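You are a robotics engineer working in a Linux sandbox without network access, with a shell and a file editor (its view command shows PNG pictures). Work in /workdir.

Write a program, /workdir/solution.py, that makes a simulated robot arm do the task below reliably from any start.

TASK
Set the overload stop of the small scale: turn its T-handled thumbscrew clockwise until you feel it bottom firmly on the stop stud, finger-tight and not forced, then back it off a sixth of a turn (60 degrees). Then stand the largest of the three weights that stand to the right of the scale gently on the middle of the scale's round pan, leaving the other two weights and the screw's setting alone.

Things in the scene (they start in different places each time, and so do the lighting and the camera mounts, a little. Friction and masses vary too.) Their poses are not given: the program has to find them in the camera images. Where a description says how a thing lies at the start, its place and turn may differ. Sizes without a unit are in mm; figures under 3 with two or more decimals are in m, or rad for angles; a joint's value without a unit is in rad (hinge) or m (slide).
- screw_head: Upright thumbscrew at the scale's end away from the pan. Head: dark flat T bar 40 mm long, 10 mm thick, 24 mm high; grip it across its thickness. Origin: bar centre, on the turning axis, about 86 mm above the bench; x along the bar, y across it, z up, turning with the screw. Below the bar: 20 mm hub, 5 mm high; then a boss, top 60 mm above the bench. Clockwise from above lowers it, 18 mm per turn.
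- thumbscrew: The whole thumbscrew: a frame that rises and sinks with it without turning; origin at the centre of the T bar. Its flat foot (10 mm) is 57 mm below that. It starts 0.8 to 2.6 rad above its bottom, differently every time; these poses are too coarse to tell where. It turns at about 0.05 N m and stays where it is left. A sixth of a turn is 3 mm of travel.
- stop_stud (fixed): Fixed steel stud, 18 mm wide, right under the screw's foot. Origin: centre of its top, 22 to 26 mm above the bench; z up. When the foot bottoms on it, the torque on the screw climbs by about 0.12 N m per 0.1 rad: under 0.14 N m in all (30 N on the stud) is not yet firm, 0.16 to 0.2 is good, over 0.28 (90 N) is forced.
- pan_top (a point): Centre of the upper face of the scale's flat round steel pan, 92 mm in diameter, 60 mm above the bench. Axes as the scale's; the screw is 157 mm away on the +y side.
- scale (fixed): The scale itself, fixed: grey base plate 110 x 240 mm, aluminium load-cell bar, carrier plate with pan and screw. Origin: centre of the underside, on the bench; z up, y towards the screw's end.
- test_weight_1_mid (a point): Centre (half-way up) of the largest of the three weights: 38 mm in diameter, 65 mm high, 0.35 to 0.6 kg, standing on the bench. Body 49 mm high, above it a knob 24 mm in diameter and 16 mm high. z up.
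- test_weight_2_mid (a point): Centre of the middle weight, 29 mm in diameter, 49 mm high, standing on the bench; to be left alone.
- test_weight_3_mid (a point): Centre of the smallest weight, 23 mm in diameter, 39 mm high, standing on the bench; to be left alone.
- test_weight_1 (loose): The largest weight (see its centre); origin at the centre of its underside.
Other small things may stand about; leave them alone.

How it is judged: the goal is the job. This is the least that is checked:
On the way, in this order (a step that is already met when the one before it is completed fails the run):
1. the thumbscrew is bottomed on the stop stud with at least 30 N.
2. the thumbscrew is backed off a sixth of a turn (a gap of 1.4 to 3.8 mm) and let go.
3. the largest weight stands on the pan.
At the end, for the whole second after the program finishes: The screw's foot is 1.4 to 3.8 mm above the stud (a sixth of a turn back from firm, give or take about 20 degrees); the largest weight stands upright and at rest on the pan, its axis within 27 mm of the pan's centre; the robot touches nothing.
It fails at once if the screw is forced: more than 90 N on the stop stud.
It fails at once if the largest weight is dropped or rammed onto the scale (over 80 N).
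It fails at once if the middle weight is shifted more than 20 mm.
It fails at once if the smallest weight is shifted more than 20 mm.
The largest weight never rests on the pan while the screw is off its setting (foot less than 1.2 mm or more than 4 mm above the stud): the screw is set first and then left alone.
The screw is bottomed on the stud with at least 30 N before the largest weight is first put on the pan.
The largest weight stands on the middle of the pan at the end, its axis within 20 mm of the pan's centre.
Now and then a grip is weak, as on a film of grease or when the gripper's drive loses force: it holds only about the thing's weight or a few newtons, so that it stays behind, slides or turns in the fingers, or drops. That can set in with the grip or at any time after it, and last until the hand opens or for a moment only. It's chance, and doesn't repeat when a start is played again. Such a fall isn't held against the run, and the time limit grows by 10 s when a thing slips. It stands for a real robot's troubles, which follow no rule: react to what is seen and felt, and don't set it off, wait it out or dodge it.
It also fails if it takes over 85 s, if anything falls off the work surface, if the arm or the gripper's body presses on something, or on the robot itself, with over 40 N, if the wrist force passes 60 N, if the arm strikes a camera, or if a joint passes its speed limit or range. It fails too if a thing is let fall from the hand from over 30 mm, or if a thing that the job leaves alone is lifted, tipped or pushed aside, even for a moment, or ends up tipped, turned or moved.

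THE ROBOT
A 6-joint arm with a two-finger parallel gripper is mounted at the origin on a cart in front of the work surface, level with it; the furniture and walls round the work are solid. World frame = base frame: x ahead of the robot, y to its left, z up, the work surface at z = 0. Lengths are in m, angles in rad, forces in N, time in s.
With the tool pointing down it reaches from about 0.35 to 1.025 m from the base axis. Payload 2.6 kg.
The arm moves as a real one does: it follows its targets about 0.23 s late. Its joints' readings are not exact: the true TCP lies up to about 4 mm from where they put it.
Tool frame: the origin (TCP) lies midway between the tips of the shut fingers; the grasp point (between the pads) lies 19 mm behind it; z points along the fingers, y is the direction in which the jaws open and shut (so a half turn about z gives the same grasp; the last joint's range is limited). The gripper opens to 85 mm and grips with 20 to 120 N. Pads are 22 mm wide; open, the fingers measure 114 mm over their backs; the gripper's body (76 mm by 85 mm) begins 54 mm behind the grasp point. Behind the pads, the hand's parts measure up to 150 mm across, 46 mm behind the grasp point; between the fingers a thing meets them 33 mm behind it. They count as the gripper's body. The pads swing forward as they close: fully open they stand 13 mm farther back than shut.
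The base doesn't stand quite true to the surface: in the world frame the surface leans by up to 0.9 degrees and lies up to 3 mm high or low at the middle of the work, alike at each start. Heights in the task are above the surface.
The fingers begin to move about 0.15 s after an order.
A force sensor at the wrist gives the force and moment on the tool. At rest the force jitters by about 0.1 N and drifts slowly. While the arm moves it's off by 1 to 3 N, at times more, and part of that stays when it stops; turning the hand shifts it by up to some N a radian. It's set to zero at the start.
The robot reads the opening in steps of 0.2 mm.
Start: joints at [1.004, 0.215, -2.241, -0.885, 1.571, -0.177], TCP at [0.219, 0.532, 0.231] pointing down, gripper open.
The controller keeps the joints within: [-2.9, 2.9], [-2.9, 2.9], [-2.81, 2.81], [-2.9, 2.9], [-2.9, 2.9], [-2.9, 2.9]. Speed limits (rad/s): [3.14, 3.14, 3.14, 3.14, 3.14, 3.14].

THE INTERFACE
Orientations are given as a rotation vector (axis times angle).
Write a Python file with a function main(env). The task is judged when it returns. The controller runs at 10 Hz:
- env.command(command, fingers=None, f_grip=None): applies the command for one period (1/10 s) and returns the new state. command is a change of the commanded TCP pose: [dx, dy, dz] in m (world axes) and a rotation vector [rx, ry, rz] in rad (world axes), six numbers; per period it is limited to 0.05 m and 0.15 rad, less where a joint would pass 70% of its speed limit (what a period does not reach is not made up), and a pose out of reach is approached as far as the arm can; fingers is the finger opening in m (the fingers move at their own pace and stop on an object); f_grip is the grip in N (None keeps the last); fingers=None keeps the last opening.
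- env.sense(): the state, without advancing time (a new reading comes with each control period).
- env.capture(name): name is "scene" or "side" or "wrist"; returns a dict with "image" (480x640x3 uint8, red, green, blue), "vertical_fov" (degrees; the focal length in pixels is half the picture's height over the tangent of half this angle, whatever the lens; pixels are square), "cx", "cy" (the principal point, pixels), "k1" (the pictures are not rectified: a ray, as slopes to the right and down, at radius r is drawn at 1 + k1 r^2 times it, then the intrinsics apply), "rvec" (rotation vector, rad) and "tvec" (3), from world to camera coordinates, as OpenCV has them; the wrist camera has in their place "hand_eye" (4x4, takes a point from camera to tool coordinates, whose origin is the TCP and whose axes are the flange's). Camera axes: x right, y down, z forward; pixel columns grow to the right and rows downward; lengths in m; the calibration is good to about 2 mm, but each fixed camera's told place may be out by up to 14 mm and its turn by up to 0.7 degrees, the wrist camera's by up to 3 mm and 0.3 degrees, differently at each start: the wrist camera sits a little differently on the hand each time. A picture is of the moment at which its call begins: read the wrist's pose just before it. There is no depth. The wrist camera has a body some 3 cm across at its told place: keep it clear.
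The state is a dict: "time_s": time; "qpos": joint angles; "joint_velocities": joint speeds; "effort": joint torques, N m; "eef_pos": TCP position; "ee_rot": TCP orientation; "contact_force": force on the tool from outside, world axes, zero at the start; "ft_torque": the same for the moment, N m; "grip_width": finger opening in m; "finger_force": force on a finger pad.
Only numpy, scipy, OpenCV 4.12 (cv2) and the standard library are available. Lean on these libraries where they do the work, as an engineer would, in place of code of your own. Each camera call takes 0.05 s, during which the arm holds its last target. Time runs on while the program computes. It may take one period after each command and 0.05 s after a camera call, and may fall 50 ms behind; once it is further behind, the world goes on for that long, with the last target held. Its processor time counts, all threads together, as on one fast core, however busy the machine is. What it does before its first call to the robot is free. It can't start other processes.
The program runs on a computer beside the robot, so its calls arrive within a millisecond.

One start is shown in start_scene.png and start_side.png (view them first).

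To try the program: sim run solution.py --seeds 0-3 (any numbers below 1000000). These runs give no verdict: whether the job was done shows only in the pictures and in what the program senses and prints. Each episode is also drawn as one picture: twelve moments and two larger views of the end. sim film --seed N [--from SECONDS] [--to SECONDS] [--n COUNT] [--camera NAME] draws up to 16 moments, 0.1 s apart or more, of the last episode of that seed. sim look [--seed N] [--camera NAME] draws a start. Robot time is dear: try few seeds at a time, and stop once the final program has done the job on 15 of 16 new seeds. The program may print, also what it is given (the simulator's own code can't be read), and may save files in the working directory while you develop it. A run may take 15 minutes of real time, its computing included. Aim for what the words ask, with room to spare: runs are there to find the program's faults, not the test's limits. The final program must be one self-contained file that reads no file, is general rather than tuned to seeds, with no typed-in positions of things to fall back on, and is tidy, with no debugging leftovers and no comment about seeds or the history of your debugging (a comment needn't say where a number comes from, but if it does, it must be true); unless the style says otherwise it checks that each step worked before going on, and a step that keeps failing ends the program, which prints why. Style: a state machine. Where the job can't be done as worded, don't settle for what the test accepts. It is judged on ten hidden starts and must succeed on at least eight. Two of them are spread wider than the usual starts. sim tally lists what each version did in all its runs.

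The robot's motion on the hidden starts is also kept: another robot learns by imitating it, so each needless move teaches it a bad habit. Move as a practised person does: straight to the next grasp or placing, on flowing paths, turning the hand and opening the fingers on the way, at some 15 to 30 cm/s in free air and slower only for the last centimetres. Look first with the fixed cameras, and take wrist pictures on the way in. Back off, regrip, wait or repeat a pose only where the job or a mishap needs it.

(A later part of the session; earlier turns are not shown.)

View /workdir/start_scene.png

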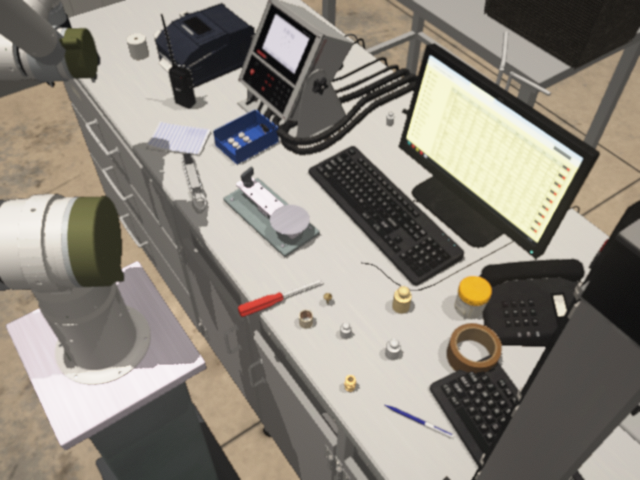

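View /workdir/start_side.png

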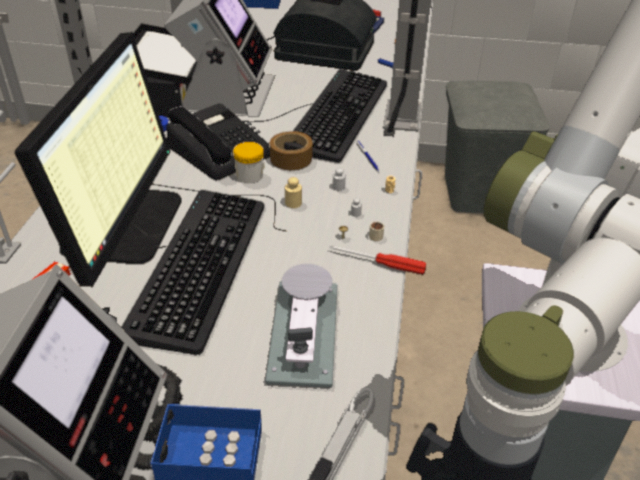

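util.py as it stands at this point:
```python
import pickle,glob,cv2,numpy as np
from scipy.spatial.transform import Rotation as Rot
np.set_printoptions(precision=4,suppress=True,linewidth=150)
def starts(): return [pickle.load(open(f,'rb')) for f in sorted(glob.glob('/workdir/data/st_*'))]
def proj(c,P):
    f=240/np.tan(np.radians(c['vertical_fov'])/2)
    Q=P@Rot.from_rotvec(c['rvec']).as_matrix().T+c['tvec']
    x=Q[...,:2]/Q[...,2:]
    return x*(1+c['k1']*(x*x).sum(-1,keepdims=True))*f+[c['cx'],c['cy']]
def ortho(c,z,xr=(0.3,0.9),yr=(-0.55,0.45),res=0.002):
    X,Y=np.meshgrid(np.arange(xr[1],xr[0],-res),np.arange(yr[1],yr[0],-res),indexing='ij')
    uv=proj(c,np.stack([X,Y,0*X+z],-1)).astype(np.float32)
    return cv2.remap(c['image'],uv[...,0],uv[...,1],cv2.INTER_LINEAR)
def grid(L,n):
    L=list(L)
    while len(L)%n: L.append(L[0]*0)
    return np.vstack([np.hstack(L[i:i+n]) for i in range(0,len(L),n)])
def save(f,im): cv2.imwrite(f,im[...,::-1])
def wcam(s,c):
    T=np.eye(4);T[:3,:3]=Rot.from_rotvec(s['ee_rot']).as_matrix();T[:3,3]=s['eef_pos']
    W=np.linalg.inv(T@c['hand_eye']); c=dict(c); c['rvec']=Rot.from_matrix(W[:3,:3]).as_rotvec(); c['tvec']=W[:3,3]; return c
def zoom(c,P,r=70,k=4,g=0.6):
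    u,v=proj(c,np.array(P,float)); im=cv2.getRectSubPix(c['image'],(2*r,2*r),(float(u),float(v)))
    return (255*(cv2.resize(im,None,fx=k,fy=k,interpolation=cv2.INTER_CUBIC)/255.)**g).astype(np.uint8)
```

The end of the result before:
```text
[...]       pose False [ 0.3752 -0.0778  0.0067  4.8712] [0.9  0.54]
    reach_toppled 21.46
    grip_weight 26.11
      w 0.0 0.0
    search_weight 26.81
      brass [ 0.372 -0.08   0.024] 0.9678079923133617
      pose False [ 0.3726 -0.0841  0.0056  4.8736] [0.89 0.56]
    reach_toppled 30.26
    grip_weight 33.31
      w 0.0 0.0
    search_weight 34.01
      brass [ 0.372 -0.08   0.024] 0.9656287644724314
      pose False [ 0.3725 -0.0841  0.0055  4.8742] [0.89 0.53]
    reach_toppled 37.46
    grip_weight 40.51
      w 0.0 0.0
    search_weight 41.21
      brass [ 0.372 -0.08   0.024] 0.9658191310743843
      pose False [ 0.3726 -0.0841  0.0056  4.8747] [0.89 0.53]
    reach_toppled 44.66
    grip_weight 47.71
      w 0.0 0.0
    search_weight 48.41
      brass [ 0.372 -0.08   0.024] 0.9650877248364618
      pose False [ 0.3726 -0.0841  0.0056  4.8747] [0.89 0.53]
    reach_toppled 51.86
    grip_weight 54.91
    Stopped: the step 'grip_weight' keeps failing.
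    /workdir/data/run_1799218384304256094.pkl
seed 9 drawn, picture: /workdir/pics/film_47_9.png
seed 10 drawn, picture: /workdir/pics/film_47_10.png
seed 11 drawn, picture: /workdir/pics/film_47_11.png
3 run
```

View /workdir/pics/film_47_9.png

```bash
cd /workdir; python3 -c "
from util import *
for f,t0,t1 in (('1799218390004554458',19,23),('1799218384304256094',21.4,27)):
  log,pics=pickle.load(open('data/run_%s.pkl'%f,'rb'))
  for c,fi,fg,s in log[::]:
    if t0<s['time_s']<t1 and int(s['time_s']*10)%2: print('%.1f'%s['time_s'],s['eef_pos'].round(3),Rot.from_rotvec(s['ee_rot']).as_euler('xyz').round(2),s['qpos'].round(2),s['joint_velocities'].round(1))
"; sim film --seed 9 --from 15.5 --to 23 --n 12 --camera side
```

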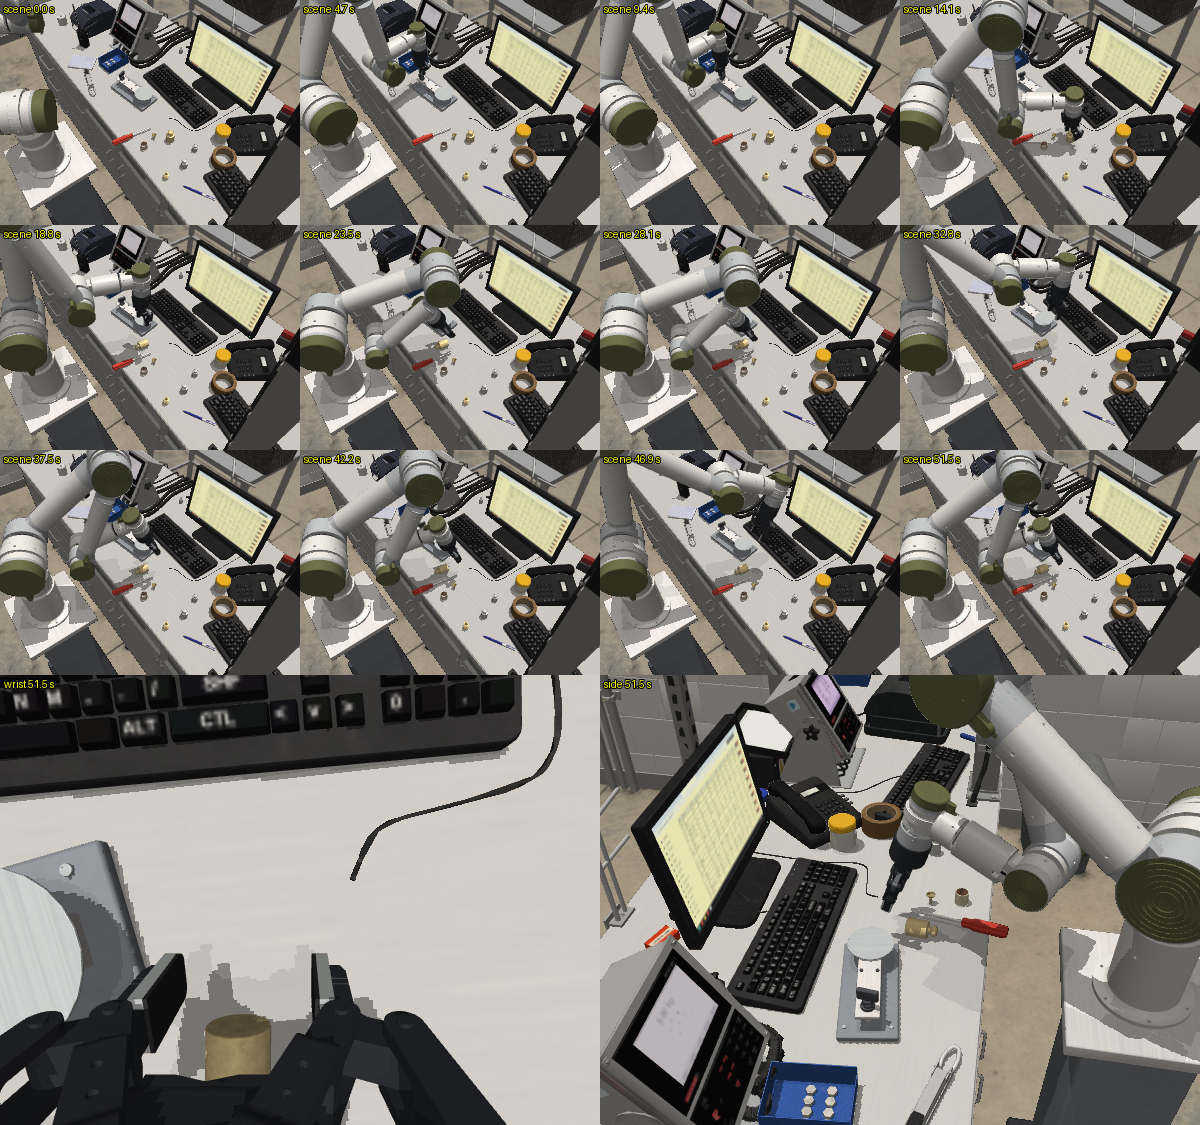

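```text
19.1 [ 0.453 -0.075  0.169] [ 3.14 -0.01 -0.07] [-0.39  0.21 -2.61 -1.25  1.57 -0.31] [-0.   0.  -0.  -0.2 -0.  -0. ]
19.3 [ 0.458 -0.077  0.167] [ 3.13 -0.07 -0.07] [-0.39  0.26 -2.64 -1.4   1.58 -0.32] [-0.1  0.7 -0.3 -1.4  0.1 -0. ]
19.5 [ 0.461 -0.078  0.152] [ 3.14 -0.16 -0.08] [-0.41  0.45 -2.71 -1.75  1.62 -0.33] [-0.1  1.2 -0.3 -2.   0.2 -0. ]
19.7 [ 0.465 -0.08   0.138] [ 3.14 -0.28 -0.08] [-0.43  0.72 -2.76 -2.17  1.66 -0.34] [-0.1  1.5 -0.2 -2.2  0.2 -0. ]
19.9 [ 0.469 -0.082  0.124] [ 3.14 -0.4  -0.09] [-0.46  1.03 -2.77 -2.6   1.71 -0.34] [-0.1  1.5  0.2 -1.8  0.3  0. ]
20.1 [ 0.477 -0.084  0.106] [ 3.14 -0.48 -0.09] [-0.47  1.23 -2.71 -2.83  1.74 -0.34] [-0.   0.6  0.3 -0.6  0.1  0. ]
20.3 [ 0.482 -0.085  0.091] [ 3.14 -0.51 -0.09] [-0.47  1.31 -2.67 -2.88  1.75 -0.34] [ 0.   0.2  0.2 -0.1  0.   0. ]
20.5 [ 0.484 -0.085  0.079] [-3.14 -0.51 -0.09] [-0.48  1.34 -2.64 -2.9   1.76 -0.34] [-0.   0.1  0.1 -0.   0.   0. ]
20.7 [ 0.484 -0.085  0.072] [-3.14 -0.51 -0.09] [-0.47  1.36 -2.63 -2.9   1.76 -0.34] [ 0.  0.  0. -0.  0.  0.]
20.9 [ 0.485 -0.086  0.068] [-3.14 -0.51 -0.1 ] [-0.48  1.37 -2.62 -2.9   1.76 -0.33] [0.  0.1 0.  0.  0.  0. ]
21.1 [ 0.485 -0.086  0.064] [-3.14 -0.51 -0.1 ] [-0.47  1.38 -2.61 -2.9   1.76 -0.33] [0.  0.1 0.1 0.  0.  0. ]
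21.3 [ 0.486 -0.086  0.059] [-3.14 -0.51 -0.1 ] [-0.47  1.39 -2.6  -2.9   1.76 -0.33] [0.  0.1 0.1 0.  0.  0. ]
21.5 [ 0.487 -0.085  0.054] [-3.14 -0.51 -0.1 ] [-0.47  1.4  -2.59 -2.9   1.76 -0.33] [ 0.   0.1  0.1 -0.  -0.   0. ]
21.7 [ 0.487 -0.085  0.049] [-3.14 -0.51 -0.1 ] [-0.47  1.41 -2.58 -2.9   1.76 -0.33] [ 0.   0.1  0.1  0.  -0.   0. ]
21.9 [ 0.488 -0.085  0.044] [-3.14 -0.51 -0.09] [-0.47  1.42 -2.57 -2.9   1.76 -0.33] [ 0.  0.  0.  0. -0.  0.]
22.1 [ 0.488 -0.085  0.042] [-3.14 -0.51 -0.1 ] [-0.47  1.43 -2.56 -2.9   1.76 -0.33] [ 0.  0.  0. -0. -0. -0.]
22.3 [ 0.488 -0.085  0.041] [-3.14 -0.51 -0.09] [-0.47  1.43 -2.56 -2.9   1.76 -0.33] [ 0.  0.  0.  0. -0. -0.]
22.5 [ 0.488 -0.085  0.041] [-3.14 -0.51 -0.09] [-0.47  1.43 -2.56 -2.9   1.76 -0.33] [-0.  0.  0.  0.  0. -0.]
22.7 [ 0.488 -0.086  0.041] [-3.14 -0.51 -0.09] [-0.47  1.43 -2.56 -2.9   1.76 -0.33] [ 0.  0.  0.  0. -0.  0.]
22.9 [ 0.488 -0.086  0.041] [-3.14 -0.51 -0.09] [-0.47  1.43 -2.56 -2.9   1.76 -0.33] [ 0. -0. -0. -0. -0.  0.]
21.7 [ 0.375 -0.072  0.168] [ 3.13 -0.01  1.07] [-0.47  0.09 -2.81 -1.34  1.58 -1.53] [-0.1  0.1 -0.  -0.2  0.2  0.4]
21.9 [ 0.38  -0.074  0.165] [ 3.14 -0.05  0.93] [-0.49  0.13 -2.81 -1.38  1.62 -1.42] [-0.1  0.2 -0.  -0.3  0.2  0.7]
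22.1 [ 0.391 -0.078  0.164] [ 3.14 -0.11  0.74] [-0.52  0.18 -2.81 -1.45  1.68 -1.26] [-0.1  0.3  0.  -0.4  0.2  0.9]
22.3 [ 0.406 -0.084  0.164] [-3.13 -0.17  0.54] [-0.54  0.25 -2.81 -1.56  1.72 -1.08] [-0.1  0.4  0.  -0.7  0.2  0.9]
22.5 [ 0.423 -0.09   0.164] [-3.13 -0.22  0.35] [-0.55  0.36 -2.81 -1.72  1.75 -0.89] [-0.   0.6  0.  -1.   0.1  1. ]
22.7 [ 0.441 -0.098  0.162] [-3.12 -0.27  0.14] [-0.55  0.51 -2.81 -1.95  1.76 -0.68] [ 0.   0.9  0.  -1.3  0.   1.1]
22.9 [ 0.455 -0.102  0.157] [-3.12 -0.33 -0.06] [-0.53  0.7  -2.81 -2.22  1.74 -0.45] [ 0.1  1.   0.  -1.5 -0.2  1.1]
23.1 [ 0.459 -0.103  0.15 ] [-3.11 -0.39 -0.26] [-0.5   0.9  -2.81 -2.51  1.69 -0.22] [ 0.2  1.   0.  -1.3 -0.4  1.1]
23.3 [ 0.459 -0.103  0.144] [-3.11 -0.45 -0.46] [-0.45  1.06 -2.79 -2.73  1.6   0.01] [ 0.3  0.7  0.1 -0.9 -0.6  1.2]
23.5 [ 0.458 -0.103  0.138] [-3.11 -0.51 -0.66] [-0.38  1.16 -2.76 -2.85  1.47  0.24] [ 0.4  0.3  0.2 -0.3 -0.7  1.2]
23.7 [ 0.458 -0.103  0.134] [-3.11 -0.57 -0.86] [-0.31  1.2  -2.72 -2.87  1.31  0.48] [ 0.4  0.1  0.2  0.1 -0.8  1.2]
23.9 [ 0.457 -0.102  0.124] [-3.11 -0.63 -1.06] [-0.23  1.2  -2.68 -2.78  1.14  0.72] [ 0.4 -0.2  0.2  0.7 -0.8  1.3]
24.1 [ 0.457 -0.102  0.116] [-3.11 -0.68 -1.26] [-0.16  1.14 -2.66 -2.61  0.99  0.98] [ 0.3 -0.3  0.1  0.9 -0.7  1.2]
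24.3 [ 0.458 -0.102  0.106] [-3.1  -0.73 -1.38] [-0.12  1.12 -2.63 -2.49  0.9   1.13] [ 0.1  0.   0.1  0.2 -0.2  0.4]
24.5 [ 0.459 -0.102  0.091] [-3.1  -0.74 -1.41] [-0.11  1.16 -2.6  -2.48  0.88  1.17] [ 0.   0.2  0.1  0.  -0.1  0.1]
24.7 [ 0.458 -0.101  0.077] [-3.11 -0.75 -1.41] [-0.11  1.2  -2.58 -2.49  0.87  1.18] [ 0.   0.1  0.1 -0.1 -0.   0. ]
24.9 [ 0.458 -0.101  0.072] [-3.11 -0.75 -1.41] [-0.1   1.22 -2.57 -2.5   0.87  1.19] [ 0.   0.1  0.  -0.  -0.   0. ]
25.1 [ 0.458 -0.101  0.068] [-3.1  -0.75 -1.41] [-0.1   1.23 -2.57 -2.51  0.87  1.19] [ 0.   0.1  0.  -0.  -0.   0. ]
25.3 [ 0.458 -0.101  0.063] [-3.1  -0.75 -1.41] [-0.1   1.25 -2.56 -2.52  0.87  1.19] [ 0.   0.1  0.  -0.  -0.  -0. ]
25.5 [ 0.458 -0.101  0.058] [-3.1  -0.75 -1.41] [-0.1   1.26 -2.55 -2.53  0.87  1.19] [-0.   0.1  0.  -0.  -0.  -0. ]
25.7 [ 0.458 -0.101  0.053] [-3.1  -0.75 -1.41] [-0.1   1.28 -2.54 -2.53  0.87  1.19] [ 0.   0.1  0.  -0.  -0.   0. ]
25.9 [ 0.458 -0.101  0.048] [-3.1  -0.75 -1.41] [-0.1   1.3  -2.53 -2.54  0.87  1.19] [ 0.   0.1  0.  -0.   0.   0. ]
26.1 [ 0.458 -0.101  0.044] [-3.1  -0.75 -1.41] [-0.1   1.31 -2.52 -2.55  0.87  1.19] [ 0.  0.  0. -0.  0. -0.]
26.3 [ 0.458 -0.101  0.043] [-3.1  -0.75 -1.41] [-0.1   1.31 -2.52 -2.55  0.87  1.19] [-0.  0.  0. -0. -0. -0.]
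26.5 [ 0.458 -0.101  0.042] [-3.1  -0.75 -1.41] [-0.1   1.31 -2.52 -2.55  0.87  1.19] [ 0.  0.  0.  0. -0.  0.]
26.7 [ 0.458 -0.101  0.042] [-3.1  -0.75 -1.41] [-0.1   1.31 -2.52 -2.55  0.87  1.19] [ 0.  0.  0. -0.  0. -0.]
26.9 [ 0.458 -0.101  0.042] [-3.1  -0.75 -1.41] [-0.1   1.31 -2.52 -2.55  0.87  1.19] [ 0. -0.  0. -0. -0. -0.]
picture: /workdir/pics/part_0_9.png
```

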